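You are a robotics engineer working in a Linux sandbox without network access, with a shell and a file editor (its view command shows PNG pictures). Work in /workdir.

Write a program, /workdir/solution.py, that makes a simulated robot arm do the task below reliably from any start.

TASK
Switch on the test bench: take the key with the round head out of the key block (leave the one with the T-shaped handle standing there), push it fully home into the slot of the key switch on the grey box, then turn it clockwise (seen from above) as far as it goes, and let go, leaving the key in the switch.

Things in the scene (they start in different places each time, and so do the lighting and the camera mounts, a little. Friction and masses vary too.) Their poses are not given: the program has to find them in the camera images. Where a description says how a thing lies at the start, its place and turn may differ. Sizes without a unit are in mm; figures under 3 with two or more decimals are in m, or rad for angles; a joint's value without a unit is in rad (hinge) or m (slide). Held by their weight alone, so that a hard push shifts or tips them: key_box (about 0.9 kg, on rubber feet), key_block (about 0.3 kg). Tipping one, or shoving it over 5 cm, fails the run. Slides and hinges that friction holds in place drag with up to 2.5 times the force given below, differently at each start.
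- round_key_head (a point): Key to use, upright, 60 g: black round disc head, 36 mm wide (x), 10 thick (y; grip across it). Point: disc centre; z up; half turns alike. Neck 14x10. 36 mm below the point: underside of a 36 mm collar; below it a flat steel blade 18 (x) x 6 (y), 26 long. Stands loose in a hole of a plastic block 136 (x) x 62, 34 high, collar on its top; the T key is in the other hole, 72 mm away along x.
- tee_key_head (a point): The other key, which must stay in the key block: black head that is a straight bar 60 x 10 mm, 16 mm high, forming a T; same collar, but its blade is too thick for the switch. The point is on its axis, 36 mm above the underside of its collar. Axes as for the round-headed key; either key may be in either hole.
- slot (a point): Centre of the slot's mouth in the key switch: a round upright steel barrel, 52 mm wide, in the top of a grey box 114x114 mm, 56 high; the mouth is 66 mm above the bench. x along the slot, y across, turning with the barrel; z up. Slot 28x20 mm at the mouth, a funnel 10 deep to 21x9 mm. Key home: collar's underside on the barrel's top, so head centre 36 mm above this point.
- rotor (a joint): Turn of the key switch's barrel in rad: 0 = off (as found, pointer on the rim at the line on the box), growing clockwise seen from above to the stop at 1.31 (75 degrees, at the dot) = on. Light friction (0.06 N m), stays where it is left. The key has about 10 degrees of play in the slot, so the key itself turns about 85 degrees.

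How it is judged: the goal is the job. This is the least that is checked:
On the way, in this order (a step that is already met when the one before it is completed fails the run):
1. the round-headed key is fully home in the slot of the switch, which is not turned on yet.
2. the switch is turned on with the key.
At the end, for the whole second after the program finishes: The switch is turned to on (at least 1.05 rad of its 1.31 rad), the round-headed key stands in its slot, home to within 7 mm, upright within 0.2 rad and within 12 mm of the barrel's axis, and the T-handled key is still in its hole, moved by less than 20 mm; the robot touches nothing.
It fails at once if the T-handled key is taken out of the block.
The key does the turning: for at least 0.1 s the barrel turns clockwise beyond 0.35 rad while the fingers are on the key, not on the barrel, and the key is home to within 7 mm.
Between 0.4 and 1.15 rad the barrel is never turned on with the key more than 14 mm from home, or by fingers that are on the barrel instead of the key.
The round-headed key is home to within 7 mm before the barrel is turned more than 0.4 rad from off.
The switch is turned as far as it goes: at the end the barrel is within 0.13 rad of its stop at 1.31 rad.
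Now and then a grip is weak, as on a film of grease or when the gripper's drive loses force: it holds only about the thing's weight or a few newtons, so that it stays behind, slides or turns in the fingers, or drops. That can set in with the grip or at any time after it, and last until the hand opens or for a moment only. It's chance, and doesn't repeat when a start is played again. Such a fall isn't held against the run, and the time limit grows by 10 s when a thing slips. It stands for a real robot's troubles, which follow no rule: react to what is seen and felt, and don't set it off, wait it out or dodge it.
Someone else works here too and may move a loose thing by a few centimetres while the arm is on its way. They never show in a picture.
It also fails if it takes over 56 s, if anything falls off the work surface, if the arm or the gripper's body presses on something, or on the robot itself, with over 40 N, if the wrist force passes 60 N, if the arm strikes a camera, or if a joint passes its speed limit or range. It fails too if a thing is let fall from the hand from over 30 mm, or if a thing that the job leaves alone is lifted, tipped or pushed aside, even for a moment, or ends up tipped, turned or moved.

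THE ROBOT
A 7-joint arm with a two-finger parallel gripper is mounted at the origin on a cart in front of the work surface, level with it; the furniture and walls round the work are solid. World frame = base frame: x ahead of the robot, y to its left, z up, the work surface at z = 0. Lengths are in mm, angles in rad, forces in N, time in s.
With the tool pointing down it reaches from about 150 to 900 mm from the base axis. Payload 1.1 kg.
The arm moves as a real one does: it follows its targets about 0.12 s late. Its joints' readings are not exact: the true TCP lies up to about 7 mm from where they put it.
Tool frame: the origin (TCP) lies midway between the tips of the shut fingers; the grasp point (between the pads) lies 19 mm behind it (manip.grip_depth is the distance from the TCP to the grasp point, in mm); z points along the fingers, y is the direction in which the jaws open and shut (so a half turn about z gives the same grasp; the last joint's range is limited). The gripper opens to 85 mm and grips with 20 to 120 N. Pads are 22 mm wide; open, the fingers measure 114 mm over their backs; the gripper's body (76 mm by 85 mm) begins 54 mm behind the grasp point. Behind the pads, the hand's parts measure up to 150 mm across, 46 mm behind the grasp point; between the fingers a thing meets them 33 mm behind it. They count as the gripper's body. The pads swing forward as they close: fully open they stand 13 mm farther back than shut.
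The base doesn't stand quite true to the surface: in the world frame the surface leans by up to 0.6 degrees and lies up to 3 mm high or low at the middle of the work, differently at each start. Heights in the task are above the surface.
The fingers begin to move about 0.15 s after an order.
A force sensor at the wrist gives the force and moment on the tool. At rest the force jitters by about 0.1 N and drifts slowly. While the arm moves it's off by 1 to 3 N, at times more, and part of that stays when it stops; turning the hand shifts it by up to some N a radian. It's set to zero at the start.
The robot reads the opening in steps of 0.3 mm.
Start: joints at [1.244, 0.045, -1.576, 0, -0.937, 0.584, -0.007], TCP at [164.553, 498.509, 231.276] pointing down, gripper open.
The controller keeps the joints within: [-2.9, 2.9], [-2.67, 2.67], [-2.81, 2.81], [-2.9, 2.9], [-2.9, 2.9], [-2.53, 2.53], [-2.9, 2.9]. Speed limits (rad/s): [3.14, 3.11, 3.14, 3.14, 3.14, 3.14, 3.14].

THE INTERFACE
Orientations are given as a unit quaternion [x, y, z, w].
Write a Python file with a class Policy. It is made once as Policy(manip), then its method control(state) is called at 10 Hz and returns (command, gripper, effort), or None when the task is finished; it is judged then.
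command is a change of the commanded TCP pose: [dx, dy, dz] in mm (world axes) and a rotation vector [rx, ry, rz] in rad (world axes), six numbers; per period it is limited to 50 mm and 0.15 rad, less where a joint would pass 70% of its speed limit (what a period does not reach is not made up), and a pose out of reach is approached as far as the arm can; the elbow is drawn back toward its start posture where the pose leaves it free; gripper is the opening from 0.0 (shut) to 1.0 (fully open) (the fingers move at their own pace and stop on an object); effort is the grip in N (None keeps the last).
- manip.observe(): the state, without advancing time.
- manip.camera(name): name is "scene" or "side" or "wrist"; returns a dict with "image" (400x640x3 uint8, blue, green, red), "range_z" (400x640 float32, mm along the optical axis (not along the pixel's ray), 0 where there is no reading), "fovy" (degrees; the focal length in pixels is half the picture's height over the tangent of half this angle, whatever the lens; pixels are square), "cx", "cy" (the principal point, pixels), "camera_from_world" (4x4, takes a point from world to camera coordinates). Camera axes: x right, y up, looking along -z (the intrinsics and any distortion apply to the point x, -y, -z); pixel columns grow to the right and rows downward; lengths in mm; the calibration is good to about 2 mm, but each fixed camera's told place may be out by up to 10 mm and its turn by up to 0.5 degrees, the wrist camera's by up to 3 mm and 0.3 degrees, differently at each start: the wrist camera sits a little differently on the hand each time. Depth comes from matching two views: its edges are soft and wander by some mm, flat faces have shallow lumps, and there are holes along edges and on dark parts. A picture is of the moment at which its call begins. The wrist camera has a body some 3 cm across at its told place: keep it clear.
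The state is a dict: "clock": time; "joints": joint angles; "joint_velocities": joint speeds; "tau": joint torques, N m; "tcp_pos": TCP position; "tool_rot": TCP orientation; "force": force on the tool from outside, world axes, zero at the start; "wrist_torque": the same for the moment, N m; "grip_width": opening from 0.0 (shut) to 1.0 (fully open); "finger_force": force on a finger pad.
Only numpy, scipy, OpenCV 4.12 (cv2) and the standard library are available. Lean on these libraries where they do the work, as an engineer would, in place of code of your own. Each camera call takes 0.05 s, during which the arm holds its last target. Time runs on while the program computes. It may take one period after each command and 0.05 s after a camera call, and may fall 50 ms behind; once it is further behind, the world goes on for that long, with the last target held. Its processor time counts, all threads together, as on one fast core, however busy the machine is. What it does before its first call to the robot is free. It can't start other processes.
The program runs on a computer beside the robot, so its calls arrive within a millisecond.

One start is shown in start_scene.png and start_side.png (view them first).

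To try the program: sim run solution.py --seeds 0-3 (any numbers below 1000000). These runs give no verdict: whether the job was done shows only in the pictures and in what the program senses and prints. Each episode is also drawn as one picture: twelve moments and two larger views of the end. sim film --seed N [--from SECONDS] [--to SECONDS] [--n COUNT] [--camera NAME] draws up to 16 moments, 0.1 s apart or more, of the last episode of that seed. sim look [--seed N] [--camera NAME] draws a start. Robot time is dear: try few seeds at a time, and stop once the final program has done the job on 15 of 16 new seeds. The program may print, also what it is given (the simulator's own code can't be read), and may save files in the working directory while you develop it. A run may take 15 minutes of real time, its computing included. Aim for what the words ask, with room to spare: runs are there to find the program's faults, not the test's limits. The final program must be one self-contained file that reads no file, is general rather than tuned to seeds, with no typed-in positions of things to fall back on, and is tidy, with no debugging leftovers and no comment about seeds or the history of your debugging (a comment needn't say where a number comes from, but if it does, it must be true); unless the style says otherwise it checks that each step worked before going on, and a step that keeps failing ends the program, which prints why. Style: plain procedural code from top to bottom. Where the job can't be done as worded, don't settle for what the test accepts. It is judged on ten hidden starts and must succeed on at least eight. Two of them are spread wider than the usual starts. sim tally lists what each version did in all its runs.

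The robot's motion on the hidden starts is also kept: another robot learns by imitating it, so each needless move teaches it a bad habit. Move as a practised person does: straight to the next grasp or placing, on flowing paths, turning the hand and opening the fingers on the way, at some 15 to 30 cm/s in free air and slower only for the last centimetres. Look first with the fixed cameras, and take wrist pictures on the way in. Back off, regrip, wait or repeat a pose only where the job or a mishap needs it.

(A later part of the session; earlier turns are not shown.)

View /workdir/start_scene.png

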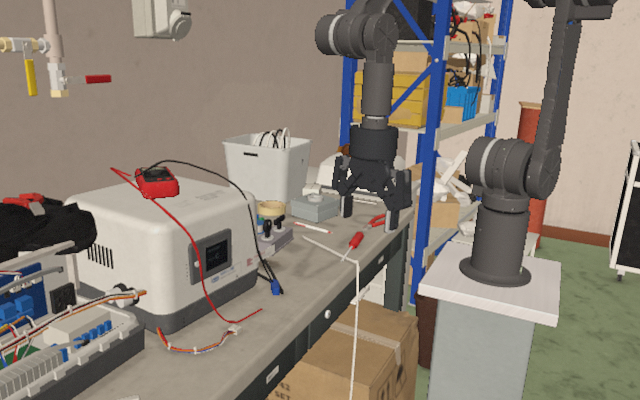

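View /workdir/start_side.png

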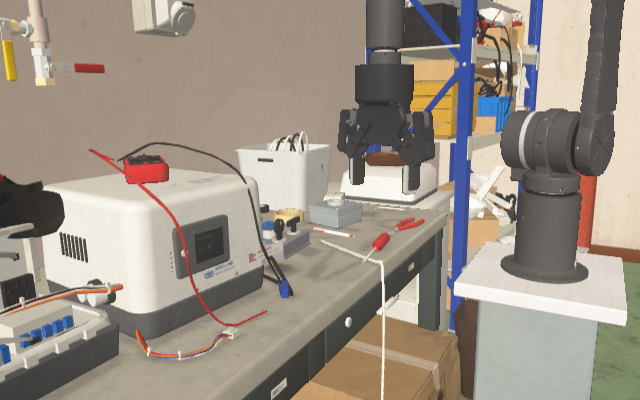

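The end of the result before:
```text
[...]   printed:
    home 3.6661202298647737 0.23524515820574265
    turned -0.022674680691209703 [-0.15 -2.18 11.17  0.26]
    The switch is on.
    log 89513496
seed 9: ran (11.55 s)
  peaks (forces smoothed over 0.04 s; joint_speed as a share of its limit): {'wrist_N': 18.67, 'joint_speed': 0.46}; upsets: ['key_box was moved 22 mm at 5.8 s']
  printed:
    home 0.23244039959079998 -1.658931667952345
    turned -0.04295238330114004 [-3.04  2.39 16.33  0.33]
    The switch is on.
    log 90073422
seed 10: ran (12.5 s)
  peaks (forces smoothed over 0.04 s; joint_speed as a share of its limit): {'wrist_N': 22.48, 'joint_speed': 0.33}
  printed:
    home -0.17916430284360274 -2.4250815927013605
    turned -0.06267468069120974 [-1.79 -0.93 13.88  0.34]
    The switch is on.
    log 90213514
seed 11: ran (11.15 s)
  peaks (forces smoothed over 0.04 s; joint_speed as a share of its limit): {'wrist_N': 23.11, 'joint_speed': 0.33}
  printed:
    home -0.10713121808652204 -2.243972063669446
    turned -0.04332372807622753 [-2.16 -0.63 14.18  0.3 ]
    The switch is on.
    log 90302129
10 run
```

```bash
cd /workdir; cat > lg.sh <<'E'
awk -v a=$2 -v b=$3 '/^[0-9]/{t=$1} t>=a&&t<=b' logs/$1.txt | sed 's/ j\[.*//' | tr -s ' '
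E
echo S2; bash lg.sh 89072403 3 10; echo S7; bash lg.sh 90579137 2.3 6; echo S8; bash lg.sh 89513496 4.6 10; grep -h pointer logs/*.txt
```

```text
S2
3.00 reach_fo cmd[579.07 119.36 52.53 1.57 0. ] tcp[580.1 119.1 73.4] F[ 0.2 -0.1 0. ] T[ 0. -0. -0.] w41.9 ff0
3.10 reach_fo cmd[579.07 119.36 47.65 1.57 0. ] tcp[578.3 118.8 57.4] F[ 0.1 0.4 -1.1] T[ 0. -0.01 -0.01] w41.9 ff0
3.20 close_fi cmd[579.07 119.36 47.65 1.57 0. ] tcp[578.4 118.8 50.2] F[-0.1 -0.1 -0.3] T[-0.01 -0.01 0. ] w41.9 ff0
3.30 close_fi cmd[579.07 119.36 47.65 1.57 0. ] tcp[579.3 119. 49.1] F[ 0.4 -0.1 0. ] T[-0. -0.02 0. ] w36.2 ff0
3.40 close_fi cmd[579.07 119.36 47.65 1.57 0. ] tcp[579.6 119. 49.2] F[ 0.2 -0. 0.1] T[-0.01 -0.01 0.01] w21.3 ff0
3.50 close_fi cmd[579.07 119.36 47.65 1.57 0. ] tcp[579.8 119.3 49.3] F[ 0.1 -0.1 1.4] T[-0.01 0.02 0. ] w9.3 ff49
3.60 close_fi cmd[579.07 119.36 47.65 1.57 0. ] tcp[579.9 119.4 49.2] F[ 0.4 -1. 4.7] T[-0.18 0.01 0.01] w9.3 ff50
3.70 carry_to cmd[579.07 119.36 57.4 1.57 0. ] tcp[579.9 119.6 49.2] F[ 0.3 -1.1 4.7] T[-0.18 0.01 -0. ] w9.3 ff50
3.80 carry_to cmd[579.07 119.36 76.9 1.57 0. ] tcp[576.6 119.2 52.4] F[-0.1 0.5 -1.7] T[0. 0.04 0.01] w9.3 ff49
 find_held_key: head=[ -0.21 0. -18.53] lean=0.01 twist=0.0
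3.95 carry_to cmd[579.07 119.36 96.9 1.57 0. ] tcp[578.4 119.7 75.3] F[ 1. 0.5 -0.8] T[ 0.01 -0.05 -0.02] w9.3 ff49
4.05 carry_to cmd[576.34 112.38 116.9 1.54 0. ] tcp[578.2 119.6 93.5] F[ 1.5 0.2 -1.7] T[0.06 0. 0.01] w9.3 ff49
 find_held_key: head=[ -0.43 0. -18.54] lean=0.02 twist=0.0
4.20 carry_to cmd[570.07 96.32 136.63 1.45 0. ] tcp[576.9 113.3 119.2] F[ 0.5 1.6 -0.6] T[ 0.08 -0.06 0.01] w9.3 ff49
4.30 carry_to cmd[560.33 71.43 154.11 1.33 0. ] tcp[571.8 99.4 135.7] F[ 1. 1.3 -1.2] T[ 0.07 -0. 0.01] w9.3 ff49
 find_held_key: head=[ -0.3 0. -18.52] lean=0.01 twist=0.0
 find_switch: None
4.45 carry_to cmd[549.78 44.43 166.25 1.2 0. ] tcp[564.6 72.3 159.3] F[ 0.8 1.8 -0.6] T[ 0.06 -0.04 0.01] w9.3 ff49
4.55 carry_to cmd[539.22 17.42 170. 1.07 0. ] tcp[555.5 50. 168.3] F[ 0.2 0.8 -0.8] T[ 0.03 -0.01 -0. ] w9.3 ff49
 find_held_key: head=[ -0.33 0. -18.48] lean=0.02 twist=0.0
 find_switch: None
4.70 carry_to cmd[528.66 -9.59 170. 0.94 0. ] tcp[542. 17.8 174.9] F[ 0.5 -0. 0.5] T[ 0.07 -0.02 0.01] w9.3 ff49
4.80 carry_to cmd[518.1 -36.6 170. 0.81 0. ] tcp[532.8 -4.6 174.9] F[ 0.5 0.9 -1.2] T[ 0.04 -0.01 0. ] w9.3 ff49
 find_held_key: head=[ -0.23 0. -18.46] lean=0.02 twist=0.0
 find_switch: None
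4.95 carry_to cmd[507.54 -63.61 170. 0.68 0. ] tcp[519.9 -36.4 174.7] F[-0.1 0.5 -1.3] T[ 0.06 -0.02 0. ] w9.3 ff49
5.05 carry_to cmd[496.98 -90.62 170. 0.55 0. ] tcp[511.5 -58.9 174.7] F[-1. 0.2 -1.2] T[ 0.04 -0.02 -0.01] w9.3 ff49
 find_held_key: head=[ -0.3 0. -18.34] lean=0.02 twist=0.0
 find_switch: mouth=[ 482.75 -176.37 61.79] yaw=-0.32 lead=1.09
5.20 carry_to cmd[ 492.29 -118.6 163.97 0.42 -0.01] tcp[499.7 -90.3 174.2] F[-0.1 0.3 -1.9] T[ 0.07 -0.01 -0.03] w9.6 ff24
5.30 carry_to cmd[ 487.97 -144.35 156.03 0.29 -0.02] tcp[ 494.5 -112.5 171.3] F[-0.5 0.1 -0.9] T[ 0.03 -0.03 -0.03] w9.6 ff19
 find_held_key: head=[ -0.3 0. -18.49] lean=0.02 twist=0.0
 find_switch: mouth=[ 499.69 -185.29 61.99] yaw=-0.32 lead=1.98
5.45 carry_to cmd[ 492.45 -166.01 147.27 0.16 -0.02] tcp[ 487.7 -142.5 160.7] F[-1.4 -0.3 -0.8] T[ 0.06 0.03 -0.02] w9.6 ff19
5.55 carry_to cmd[ 497.43 -179.32 136.17 0.03 -0.02] tcp[ 490.3 -160.4 153.1] F[-1.6 -0.7 -0.2] T[-0.02 -0. -0.01] w9.6 ff19
 find_held_key: head=[ -0.28 0. -18.49] lean=0.02 twist=0.0
 find_switch: mouth=[ 499.92 -186.24 62.03] yaw=-0.32 lead=3.43
5.70 carry_to cmd[ 500.11 -186.91 132.61 -0.1 -0.02] tcp[ 494.3 -178.3 140.9] F[-0.7 -0.7 -0.8] T[-0.02 -0.01 -0.02] w9.6 ff19
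5.80 carry_to cmd[ 499.83 -186.21 128.67 -0.22 -0.02] tcp[ 496.7 -184.2 137.3] F[-0.5 -1.1 -0.7] T[-0.03 -0.05 -0.02] w9.6 ff19
 find_held_key: head=[ -0.21 0. -18.56] lean=0.02 twist=0.0
 find_switch: mouth=[ 500.29 -185.63 61.99] yaw=-0.32 lead=4.92
5.95 carry_to cmd[ 500.16 -185.58 117.2 -0.29 -0.02] tcp[ 499.1 -186.2 133.4] F[-1.6 -0.5 -0.5] T[ 0.02 -0.01 -0.01] w9.6 ff19
6.05 carry_to cmd[ 500.16 -185.58 107.38 -0.32 -0.02] tcp[ 502. -186.8 127.2] F[-1.8 -0.4 0.6] T[ 0. -0.06 -0.02] w9.6 ff19
 find_held_key: head=[ -0.26 0. -18.67] lean=0.01 twist=0.0
 find_switch: mouth=[ 500.12 -185.94 61.93] yaw=-0.32 lead=6.37
6.20 push_hom cmd[ 500.16 -185.58 103.38 -0.32 -0.02] tcp[ 501.2 -185.9 114.6] F[-0.7 -0.2 -1. ] T[ 0.02 -0.03 0. ] w9.6 ff19
6.30 push_hom cmd[ 500.16 -185.58 99.38 -0.32 -0.02] tcp[ 501.3 -185.7 108.8] F[-0.4 -0.9 -0.8] T[ 0.02 -0.03 0. ] w9.6 ff19
6.40 push_hom cmd[ 500.16 -185.58 95.38 -0.32 -0.02] tcp[ 500.9 -185.5 103.1] F[-1.6 -0.7 -0.7] T[-0. -0.04 -0.01] w9.6 ff19
6.50 push_hom cmd[ 500.16 -185.58 91.38 -0.32 -0.02] tcp[ 500.5 -185.4 97.9] F[-1.4 -0.9 -0.8] T[-0.01 -0.03 -0.02] w9.6 ff19
6.60 push_hom cmd[ 500.16 -185.58 87.38 -0.32 -0.02] tcp[ 500.4 -185.3 93.3] F[-1.6 -1. -0.8] T[ 0.02 -0.02 -0.02] w9.6 ff19
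6.70 push_hom cmd[ 500.16 -185.58 83.38 -0.32 -0.02] tcp[ 500.3 -185.3 88.9] F[-0.8 -0.5 -1. ] T[ 0. -0.02 -0.01] w9.6 ff19
6.80 push_hom cmd[ 500.16 -185.58 79.95 -0.32 -0.02] tcp[ 500.3 -185.3 84.8] F[-0.4 -0.4 -0.9] T[ 0.01 -0.04 -0.03] w9.6 ff19
6.90 push_hom cmd[ 500.16 -185.58 78.95 -0.32 -0.02] tcp[ 500.1 -185.2 81.4] F[-1.2 -0.5 -0.7] T[-0. -0.02 -0.02] w9.6 ff19
7.00 push_hom cmd[ 500.16 -185.58 77.95 -0.32 -0.02] tcp[ 500.1 -185.2 79.7] F[-1.1 -0.5 -0.4] T[ 0.01 -0.04 -0.02] w9.6 ff19
7.10 push_hom cmd[ 500.16 -185.58 76.95 -0.32 -0.02] tcp[ 500.5 -185.3 79.2] F[-1.8 -0.5 1.9] T[ 0.05 0.05 -0.02] w9.6 ff19
7.20 push_hom cmd[ 500.16 -185.58 75.95 -0.32 -0.02] tcp[ 500.7 -185.4 78.3] F[-1.6 -0.6 2.1] T[ 0.03 0.01 -0. ] w9.6 ff19
7.30 push_hom cmd[ 500.16 -185.58 74.95 -0.32 -0.02] tcp[ 500.7 -185.4 77.2] F[-1.3 -0.6 2. ] T[-0.01 -0.02 -0.02] w9.6 ff19
7.40 push_hom cmd[ 500.16 -185.58 73.95 -0.32 -0.02] tcp[ 500.6 -185.4 76. ] F[-1.4 -0.6 1.9] T[-0.02 -0.02 -0.01] w9.6 ff19
7.50 push_hom cmd[ 500.16 -185.58 72.95 -0.32 -0.02] tcp[ 500.5 -185.3 74.9] F[-1.3 -0.9 1.8] T[-0.05 -0.03 -0.02] w9.6 ff19
7.60 push_hom cmd[ 500.16 -185.58 71.95 -0.32 -0.02] tcp[ 500.4 -185.3 73.9] F[-1.4 -0.9 2. ] T[-0.06 -0.02 -0.02] w9.6 ff19
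7.70 push_hom cmd[ 500.16 -185.58 70.95 -0.32 -0.02] tcp[ 500.4 -185.3 72.8] F[-1.2 -0.7 1.5] T[-0.03 -0.01 0. ] w9.6 ff19
7.80 push_hom cmd[ 500.16 -185.58 69.95 -0.32 -0.02] tcp[ 500.3 -185.2 71.8] F[-1.5 -0.9 1.8] T[-0.04 -0.02 -0.01] w9.6 ff19
7.90 push_hom cmd[ 500.16 -185.58 68.95 -0.32 -0.02] tcp[ 500.4 -185.3 71.5] F[-3.5 -0.3 11.6] T[ 0.21 0.35 -0.01] w9.3 ff55
8.00 turn_key cmd[ 500.15 -185.57 68.95 -0.36 -0.02] tcp[ 500.4 -185.3 71.5] F[-3.6 0.1 15.7] T[0.34 0.49 0.03] w9.3 ff55
8.10 turn_key cmd[ 500.08 -185.52 69.09 -0.44 -0.02] tcp[ 500.7 -185.3 71.5] F[-2.7 -0.4 15.6] T[0.27 0.34 0.02] w9.3 ff55
8.20 turn_key cmd[ 500.08 -185.5 69.22 -0.55 -0.02] tcp[ 500.9 -185.6 71.5] F[-3.1 -1.5 14.9] T[-0.02 0.42 0.03] w9.3 ff55
8.30 turn_key cmd[ 500.07 -185.49 69.31 -0.66 -0.02] tcp[ 500.8 -186.2 71.5] F[-3.6 -1.1 15.2] T[-0.06 0.43 0.07] w9.3 ff55
8.40 turn_key cmd[ 500.06 -185.49 69.42 -0.77 -0.02] tcp[ 500.8 -186.2 71.5] F[-3.6 -1.8 15.6] T[-0.13 0.51 0.07] w9.3 ff55
8.50 turn_key cmd[ 500. -185.5 69.55 -0.88 -0.02] tcp[ 500.8 -186.3 71.5] F[-4.3 -2.5 16.1] T[-0.12 0.59 0.1 ] w9.3 ff55
8.60 turn_key cmd[ 499.91 -185.51 69.7 -0.99 -0.02] tcp[ 500.8 -186.4 71.4] F[-4.5 -1.9 20.3] T[-0.1 0.66 0.09] w9.3 ff56
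8.70 turn_key cmd[ 499.79 -185.53 70.07 -1.1 -0.02] tcp[ 500.8 -186.5 71.4] F[-5.3 -1.8 24.6] T[-0.03 0.73 0.08] w9.3 ff56
8.80 turn_key cmd[ 499.64 -185.53 70.65 -1.21 -0.02] tcp[ 500.8 -186.5 71.4] F[-4.8 -2. 22.4] T[-0.1 0.63 0.11] w9.3 ff56
8.90 turn_key cmd[ 499.53 -185.55 71.12 -1.32 -0.02] tcp[ 500.7 -186.6 71.4] F[-4. -1.7 18.8] T[-0.18 0.48 0.08] w9.3 ff56
9.00 turn_key cmd[ 499.49 -185.57 71.41 -1.43 -0.02] tcp[ 500.6 -186.6 71.5] F[-4.4 -2.1 16.5] T[-0.26 0.38 0.09] w9.3 ff55
9.10 turn_key cmd[ 499.47 -185.59 71.58 -1.54 -0.02] tcp[ 500.5 -186.6 71.5] F[-3.4 -2.3 15.2] T[-0.32 0.29 0.07] w9.3 ff55
9.20 turn_key cmd[ 499.47 -185.6 71.69 -1.65 -0.02] tcp[ 500.4 -186.6 71.5] F[-2.8 -1.8 13.4] T[-0.32 0.23 0.08] w9.3 ff55
9.30 turn_key cmd[ 499.48 -185.61 71.71 -1.75 -0.02] tcp[ 500.4 -186.6 71.5] F[-2.9 -2.4 13.8] T[-0.36 0.25 0.07] w9.3 ff55
9.40 turn_key cmd[ 499.47 -185.63 71.75 -1.81 -0.02] tcp[ 500.3 -186.7 71.5] F[-3.1 -1.9 14. ] T[-0.37 0.23 0.08] w9.3 ff55
9.50 turn_key cmd[ 499.46 -185.65 71.8 -1.84 -0.02] tcp[ 500.3 -186.7 71.5] F[-3. -2.4 13.1] T[-0.37 0.23 0.08] w9.3 ff55
9.60 turn_key cmd[ 499.45 -185.67 71.81 -1.86 -0.02] tcp[ 500.3 -186.7 71.5] F[-2.9 -2.4 13.2] T[-0.37 0.22 0.08] w9.3 ff55
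9.70 turn_key cmd[ 499.44 -185.69 71.81 -1.88 -0.02] tcp[ 500.2 -186.6 71.5] F[-2.8 -1.9 13.6] T[-0.34 0.23 0.14] w9.3 ff55
9.80 turn_key cmd[ 499.44 -185.7 71.85 -1.9 -0.02] tcp[ 500.2 -186.6 71.5] F[-2.8 -1.8 13.3] T[-0.28 0.17 0.24] w9.3 ff55
9.90 turn_key cmd[ 499.44 -185.7 71.86 -1.92 -0.02] tcp[ 500.2 -186.5 71.5] F[-2.9 -1.5 13. ] T[-0.24 0.18 0.34] w9.3 ff55
10.00 let_go cmd[ 499.44 -185.7 71.86 -1.92 -0.02] tcp[ 500.2 -186.5 71.5] F[-3. -1.3 13.4] T[-0.23 0.18 0.39] w9.3 ff55
S7
2.35 reach_fo cmd[488.74 209.11 87.77 2.1 0. ] tcp[488.3 211.6 114.1] F[-1.2 0.8 0.7] T[ 0. 0.01 -0.01] w41.9 ff0
2.45 reach_fo cmd[488.21 209.42 67.91 2.1 0. ] tcp[489.8 210.9 94.2] F[0.2 1.1 0.7] T[ 0.01 -0. -0.01] w41.9 ff0
2.55 reach_fo cmd[488.21 209.42 55.51 2.1 0. ] tcp[487.6 209.9 72.7] F[-1.4 0.6 -0.4] T[ 0.02 0.03 -0.01] w41.9 ff0
2.65 reach_fo cmd[488.21 209.42 51.46 2.1 0. ] tcp[486.7 209.5 58.3] F[-0.9 0.5 -0.6] T[0. 0.02 0. ] w41.9 ff0
2.75 close_fi cmd[488.21 209.42 51.46 2.1 0. ] tcp[487.1 209.7 52.8] F[-0.4 0.6 -0.3] T[ 0.01 0.03 -0. ] w41.9 ff0
2.85 close_fi cmd[488.21 209.42 51.46 2.1 0. ] tcp[488.1 210.1 52.3] F[-0.5 1. 0.2] T[ 0.02 -0. 0.01] w36.2 ff0
2.95 close_fi cmd[488.21 209.42 51.46 2.1 0. ] tcp[488.3 210.2 52.3] F[-0.8 0.8 0.3] T[ 0.02 0.01 -0.01] w21.3 ff0
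3.05 close_fi cmd[488.21 209.42 51.46 2.1 0. ] tcp[488.6 210.1 52.4] F[-0.6 0.7 2.3] T[ 0.03 -0.02 -0.01] w9.3 ff50
3.15 close_fi cmd[488.21 209.42 51.46 2.1 0. ] tcp[488.6 210.1 52.4] F[-1.4 1.1 3.9] T[ 0.14 0.15 -0.01] w9.3 ff51
3.25 carry_to cmd[488.21 209.42 61.21 2.1 0. ] tcp[488.6 210. 52.4] F[-0.7 0.9 0.5] T[ 0.13 -0.03 -0.01] w9.3 ff50
3.35 carry_to cmd[488.21 209.42 80.71 2.1 0. ] tcp[486. 208.9 57. ] F[-1.1 0.3 -2.3] T[-0.01 0.05 -0. ] w10.0 ff7
 find_held_key: head=[ -0.67 0. -18.87] lean=0.0 twist=0.0
3.50 carry_to cmd[488.21 209.42 100.71 2.1 0. ] tcp[487.9 209.6 80.2] F[-0.8 0.9 -0.6] T[ 0.03 0. -0.01] w10.0 ff3
3.60 carry_to cmd[488.86 201.95 120.71 2.07 0. ] tcp[488.1 208.7 97.9] F[-1.3 2.1 -0.8] T[ 0.03 0.03 -0. ] w1.7 ff0
3.70 let_go cmd[489.21 197.89 131.58 2.07 0. ] tcp[489.6 204.1 117.5] F[-0.4 0.2 0. ] T[0.01 0.02 0. ] w0.0 ff0
3.80 let_go cmd[489.27 197.24 133.33 2.07 0. ] tcp[490.9 199.9 130.7] F[-0.5 0.4 0.7] T[-0.01 0. 0. ] w6.0 ff0
3.90 let_go cmd[489.27 197.24 133.33 2.07 0. ] tcp[490.5 198.1 134.3] F[-1. 0.6 0.7] T[0.02 0.01 0. ] w20.6 ff0
4.00 let_go cmd[489.27 197.24 143.08 2.07 0. ] tcp[488.9 197.3 134.8] F[-0.4 0.6 -0.6] T[ 0.03 0.02 -0.01] w35.6 ff0
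4.10 let_go cmd[489.27 197.24 162.58 2.07 0. ] tcp[487.8 196.9 142.2] F[-1.2 0.3 -1.4] T[ 0.01 0.03 -0.02] w41.9 ff0
4.20 let_go cmd[489.27 197.24 182.28 2.07 0. ] tcp[488.6 197.2 159.7] F[-1. -0.3 -0.3] T[ 0.02 0.02 -0. ] w41.9 ff0
4.30 let_go cmd[489.27 197.24 194.49 2.07 0. ] tcp[490.3 197.8 179.9] F[-1.2 0.7 0.7] T[ 0.02 -0. -0.01] w41.9 ff0
4.40 let_go cmd[489.27 197.24 198.33 2.07 0. ] tcp[491. 198.1 193.9] F[-0.4 0.1 0.5] T[ 0.01 0.01 -0.01] w41.9 ff0
 find_standing_key: head=[487.81 210.83 71.84] yaw=2.16 support=34.0 proud=-0.17
4.55 reach_fo cmd[488.88 200.88 193.12 2.12 0. ] tcp[490.3 197.9 198.9] F[-0.6 0.5 -0.3] T[-0.01 0.03 -0.01] w41.9 ff0
4.65 reach_fo cmd[488.24 206.83 178.45 2.16 0. ] tcp[489.6 199.9 197.7] F[-1.4 0.3 0.7] T[-0.03 0.04 0. ] w41.9 ff0
4.75 reach_fo cmd[487.92 209.86 161.05 2.16 0. ] tcp[490.5 205.5 186.2] F[-0.7 1.1 0.7] T[ 0.03 0.02 -0.01] w41.9 ff0
 find_standing_key: head=[489.17 211.87 71.77] yaw=2.24 support=34.0 proud=-0.23
4.90 reach_fo cmd[489.02 211.63 143.65 2.2 0. ] tcp[487.5 209.5 161.9] F[-1.9 0.1 0.1] T[ 0. 0.06 -0. ] w41.9 ff0
5.00 reach_fo cmd[489.33 212.13 116.61 2.2 0. ] tcp[489.9 211.8 146.2] F[-0.6 1.1 2.1] T[ 0.02 -0. -0. ] w41.9 ff0
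5.10 reach_fo cmd[489.17 211.87 88.91 2.2 0. ] tcp[490.5 212.7 121.6] F[-0.9 1.6 0.8] T[ 0.04 0. -0.01] w41.9 ff0
 find_standing_key: head=[487.64 210.48 71.66] yaw=2.14 support=34.0 proud=-0.18
5.25 reach_fo cmd[487.73 210.56 70.81 2.17 0. ] tcp[487.1 211.3 88. ] F[-0.7 0. 0.2] T[ 0.03 0.06 -0.01] w41.9 ff0
5.35 reach_fo cmd[487.64 210.48 57.12 2.17 0. ] tcp[487.9 211.7 74. ] F[-0.9 -0.2 -0.4] T[0.01 0.01 0.01] w41.9 ff0
5.45 reach_fo cmd[487.64 210.48 51.46 2.17 0. ] tcp[487.3 211.4 60.9] F[-0.7 1. -0.4] T[-0. 0.01 0. ] w41.9 ff0
5.55 close_fi cmd[487.64 210.48 51.46 2.17 0. ] tcp[486.7 211.2 53.5] F[-1.2 0.8 -0.5] T[-0. 0.03 -0. ] w41.9 ff0
5.65 close_fi cmd[487.64 210.48 51.46 2.17 0. ] tcp[487.3 211.4 52.3] F[-1.1 0.4 0.1] T[-0. 0. 0.01] w36.2 ff0
5.75 close_fi cmd[487.64 210.48 51.46 2.17 0. ] tcp[487.6 211.5 52.3] F[-0.8 0.5 0.2] T[ 0.02 0.01 -0.02] w21.3 ff0
5.85 close_fi cmd[487.64 210.48 51.46 2.17 0. ] tcp[487.9 211.6 52.4] F[-1.5 0.2 4.6] T[-0. -0.01 0.01] w9.3 ff50
5.95 close_fi cmd[487.64 210.48 51.46 2.17 0. ] tcp[487.9 211.6 52.4] F[-1.7 0.6 5.7] T[0.06 0.13 0. ] w9.3 ff51
S8
4.60 carry_to cmd[493.2 -41.87 170. 0.93 0. ] tcp[501.1 -13.2 173.9] F[-0.4 1.6 1.2] T[ 0.07 -0.02 -0.01] w9.3 ff50
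4.70 carry_to cmd[488.87 -70.55 170. 0.8 0. ] tcp[497.9 -37.1 174.9] F[-0.5 2.3 -0.9] T[ 0.05 -0.02 -0.02] w9.3 ff50
 find_held_key: head=[ -0.66 0. -18.8 ] lean=0.02 twist=0.0
 find_switch: None
4.85 carry_to cmd[484.53 -99.22 170. 0.67 0. ] tcp[492.1 -70.9 174.6] F[-0.1 2.3 0.5] T[ 0.06 -0.02 -0.02] w9.3 ff50
4.95 carry_to cmd[ 480.2 -127.9 170. 0.54 0. ] tcp[488.1 -94.6 174.6] F[-1.2 2.8 -1. ] T[ 0.02 -0.01 -0.02] w9.3 ff50
 find_held_key: head=[ -0.79 0. -18.84] lean=0.01 twist=0.0
 find_switch: mouth=[ 475.24 -173.67 65.31] yaw=0.23 lead=0.95
5.10 carry_to cmd[ 477.58 -151.74 161.71 0.41 -0.01] tcp[ 480.8 -126.8 173.5] F[-1.7 2.6 -0.4] T[ 0.03 0.01 -0.04] w9.3 ff50
5.20 carry_to cmd[ 476.19 -167.65 147.89 0.31 -0.01] tcp[ 477.8 -145.4 167.1] F[-1.1 1.8 0.3] T[-0.04 -0.02 -0.03] w9.3 ff50
 find_held_key: head=[ -0.7 0. -18.83] lean=0.01 twist=0.0
 find_switch: mouth=[ 484.18 -161.95 65.38] yaw=0.24 lead=1.82
5.35 carry_to cmd[ 478.56 -174.71 135.75 0.25 -0.01] tcp[ 477.6 -165.9 154.6] F[-2.1 2.2 -0.6] T[-0.02 0.02 -0.03] w9.3 ff50
5.45 carry_to cmd[ 482.04 -174.01 129.4 0.24 -0.01] tcp[ 480. -171.9 145.9] F[-1.2 2.1 -0.6] T[-0.04 0.02 -0.04] w10.0 ff6
 find_held_key: head=[ -0.71 0. -18.63] lean=0.02 twist=0.0
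 find_switch: mouth=[ 483.78 -161.76 65.33] yaw=0.24 lead=2.87
5.60 carry_to cmd[ 484.53 -167.73 130.98 0.24 -0.02] tcp[ 482.4 -173. 134.8] F[-1.4 1.9 -1. ] T[-0.03 0.02 -0.05] w9.0 ff55
5.70 carry_to cmd[ 484.46 -161.64 123.16 0.24 -0.02] tcp[ 483.9 -169. 132.4] F[-1.3 2.3 -0.8] T[-0.01 0. -0.02] w9.0 ff55
 find_held_key: head=[ -1.94 0. -18.84] lean=0.06 twist=0.0
 find_switch: mouth=[ 483.65 -161.72 65.27] yaw=0.24 lead=3.9
5.85 carry_to cmd[ 484.46 -161.52 111.76 0.24 -0.06] tcp[ 484.8 -161.9 124.6] F[-0.8 2.4 1.7] T[ 0. -0.04 -0.02] w9.0 ff55
5.95 push_hom cmd[ 484.46 -161.52 107.76 0.24 -0.06] tcp[ 483.2 -161. 113.5] F[-0.5 2.7 -0.8] T[-0. -0.02 -0.03] w9.0 ff55
6.05 push_hom cmd[ 484.46 -161.52 103.76 0.24 -0.06] tcp[ 482.8 -160.2 106.4] F[-1.5 1.9 -1.3] T[ 0.03 -0.04 -0.03] w9.0 ff55
6.15 push_hom cmd[ 484.46 -161.52 99.76 0.24 -0.06] tcp[ 483.5 -160.6 104.1] F[-0.8 2.4 -0.6] T[-0.01 -0.05 -0.03] w9.0 ff55
6.25 push_hom cmd[ 484.46 -161.52 95.76 0.24 -0.06] tcp[ 485.8 -161.4 102.5] F[-1. 2.5 -0. ] T[-0. -0.04 -0.04] w9.0 ff55
6.35 push_hom cmd[ 484.46 -161.52 91.76 0.24 -0.06] tcp[ 486.5 -161.7 99. ] F[-0.5 3.3 -0.4] T[ 0. -0.06 -0.06] w9.0 ff55
6.45 push_hom cmd[ 484.46 -161.52 87.76 0.24 -0.06] tcp[ 485.6 -161.4 94.2] F[-0.9 2.8 -0.3] T[ 0.03 -0.03 -0.03] w9.0 ff55
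6.55 push_hom cmd[ 484.46 -161.52 83.76 0.24 -0.06] tcp[ 485. -161.2 89.6] F[-0.9 2.3 -0.5] T[ 0. -0.03 -0.02] w9.0 ff55
6.65 push_hom cmd[ 484.46 -161.52 82.58 0.24 -0.06] tcp[ 484.9 -161.2 86. ] F[-3.4 3.2 18.6] T[ 0.17 0.37 -0.04] w9.0 ff58
6.75 turn_key cmd[ 484.46 -161.55 82.86 0.2 -0.06] tcp[ 485. -161.2 85.9] F[-4.1 4.9 22.3] T[ 0.5 0.57 -0.03] w9.0 ff58
6.85 turn_key cmd[ 484.35 -161.51 83.31 0.12 -0.06] tcp[ 485.2 -161.3 85.9] F[-3.5 4.4 21.3] T[ 0.42 0.33 -0.01] w9.0 ff58
6.95 turn_key cmd[ 484.32 -161.55 83.72 0.01 -0.06] tcp[ 485.4 -161.5 85.9] F[-2.7 5.1 22.9] T[ 0.44 0.24 -0.02] w9.0 ff58
7.05 turn_key cmd[ 484.3 -161.6 84.21 -0.1 -0.06] tcp[ 485.9 -161.2 85.9] F[-3.2 7.1 21.5] T[0.72 0.47 0.02] w9.0 ff58
7.15 turn_key cmd[ 484.17 -161.52 84.63 -0.21 -0.06] tcp[ 485.9 -161.4 86. ] F[-3.5 6. 19.7] T[0.58 0.44 0.06] w9.0 ff58
7.25 turn_key cmd[ 484.05 -161.49 84.95 -0.32 -0.06] tcp[ 485.9 -161.6 86. ] F[-3.1 5.3 16.4] T[0.42 0.37 0.08] w9.0 ff58
7.35 turn_key cmd[ 483.97 -161.52 85.11 -0.43 -0.06] tcp[ 485.8 -161.8 86. ] F[-2.7 5.3 15.7] T[0.28 0.32 0.09] w9.0 ff58
7.45 turn_key cmd[ 483.93 -161.6 85.24 -0.54 -0.06] tcp[ 485.8 -162. 86. ] F[-2.6 5.7 17.3] T[0.22 0.35 0.08] w9.0 ff58
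7.55 turn_key cmd[ 483.87 -161.67 85.44 -0.65 -0.06] tcp[ 485.7 -162.2 86. ] F[-2.5 5.4 19.8] T[0.14 0.42 0.1 ] w9.0 ff58
7.65 turn_key cmd[ 483.8 -161.74 85.77 -0.76 -0.06] tcp[ 485.7 -162.5 86. ] F[-3.2 6.1 21. ] T[0.15 0.58 0.1 ] w9.0 ff58
7.75 turn_key cmd[ 483.64 -161.78 86.16 -0.87 -0.06] tcp[ 485.6 -162.7 86. ] F[-2.4 5.8 17.8] T[0.06 0.6 0.12] w9.0 ff58
7.85 turn_key cmd[ 483.48 -161.83 86.39 -0.98 -0.06] tcp[ 485.4 -162.8 86.1] F[-1.2 5.2 11.7] T[-0.16 0.25 0.13] w9.0 ff57
7.95 turn_key cmd[ 483.4 -161.88 86.39 -1.09 -0.06] tcp[ 485.2 -163. 86.2] F[-0.3 4.2 10.7] T[-0.25 0.12 0.14] w9.0 ff57
8.05 turn_key cmd[ 483.32 -161.93 86.39 -1.19 -0.06] tcp[ 485. -163.1 86.2] F[ 1.1 4.2 10.2] T[-0.37 0.01 0.14] w9.0 ff57
8.15 turn_key cmd[ 483.28 -161.94 86.39 -1.25 -0.06] tcp[ 484.8 -163.2 86.2] F[1.3 3.3 9.8] T[-0.45 -0.08 0.13] w9.0 ff57
8.25 turn_key cmd[ 483.25 -161.97 86.39 -1.28 -0.06] tcp[ 484.7 -163.2 86.2] F[1.5 3.6 9.4] T[-0.47 -0.06 0.12] w9.0 ff57
8.35 turn_key cmd[ 483.24 -161.99 86.39 -1.3 -0.06] tcp[ 484.6 -163.3 86.2] F[1.9 3.9 9.6] T[-0.46 -0.02 0.13] w9.0 ff57
8.45 turn_key cmd[ 483.22 -162.01 86.39 -1.32 -0.06] tcp[ 484.5 -163.3 86.2] F[ 1.4 4. 10.1] T[-0.47 0.01 0.12] w9.0 ff57
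8.55 turn_key cmd[ 483.21 -162.04 86.39 -1.34 -0.06] tcp[ 484.5 -163.3 86.2] F[ 1.6 3.9 10.3] T[-0.46 0.01 0.23] w9.0 ff57
8.65 let_go cmd[ 483.21 -162.04 86.39 -1.34 -0.06] tcp[ 484.4 -163.2 86.2] F[ 1.7 3.9 10.2] T[-0.45 0.01 0.28] w9.0 ff57
8.75 let_go cmd[ 483.21 -162.04 86.39 -1.34 -0.06] tcp[ 484. -162.8 85.7] F[1.9 5.5 0.5] T[-0.06 -0.03 0.02] w15.0 ff0
8.85 let_go cmd[ 483.21 -162.04 96.14 -1.34 -0.06] tcp[ 483.6 -161.8 85.6] F[ 2.4 5.3 -0.3] T[-0.05 -0.03 0.03] w29.9 ff0
8.95 let_go cmd[ 483.21 -162.04 115.64 -1.34 -0.06] tcp[ 480.8 -160.7 92. ] F[ 2.4 5.1 -1.6] T[-0.03 0.01 0.01] w41.9 ff0
9.05 let_go cmd[ 483.21 -162.04 135.35 -1.34 -0.06] tcp[ 481. -160.8 110. ] F[ 1.8 5.6 -0.1] T[-0.03 -0. 0. ] w41.9 ff0
9.15 let_go cmd[ 483.21 -162.04 147.56 -1.34 -0.06] tcp[ 483.7 -161.9 131.6] F[2. 5. 1.] T[-0.05 -0.03 0. ] w41.9 ff0
9.25 let_go cmd[ 483.21 -162.04 151.39 -1.34 -0.06] tcp[ 484.8 -162.4 146.3] F[1.1 6.1 0.8] T[-0.04 -0.01 0.01] w41.9 ff0
 find_switch: mouth=[ 483.87 -161.17 65.49] yaw=0.23 lead=5.07
 find_standing_key: head=[ 484.03 -160.8 101.55] yaw=1.92 support=66.0 proud=0.1
 pointer_angle: 1.3200000000000014
      pointer_angle: 1.3500000000000014
      pointer_angle: 1.3300000000000014
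      pointer_angle: 1.3250000000000015
      pointer_angle: 1.3200000000000014
      pointer_angle: 1.3150000000000013
      pointer_angle: 1.3200000000000014
      pointer_angle: 1.3050000000000015
      pointer_angle: 1.3500000000000014
      pointer_angle: 1.3100000000000014
      pointer_angle: 1.3050000000000015
```

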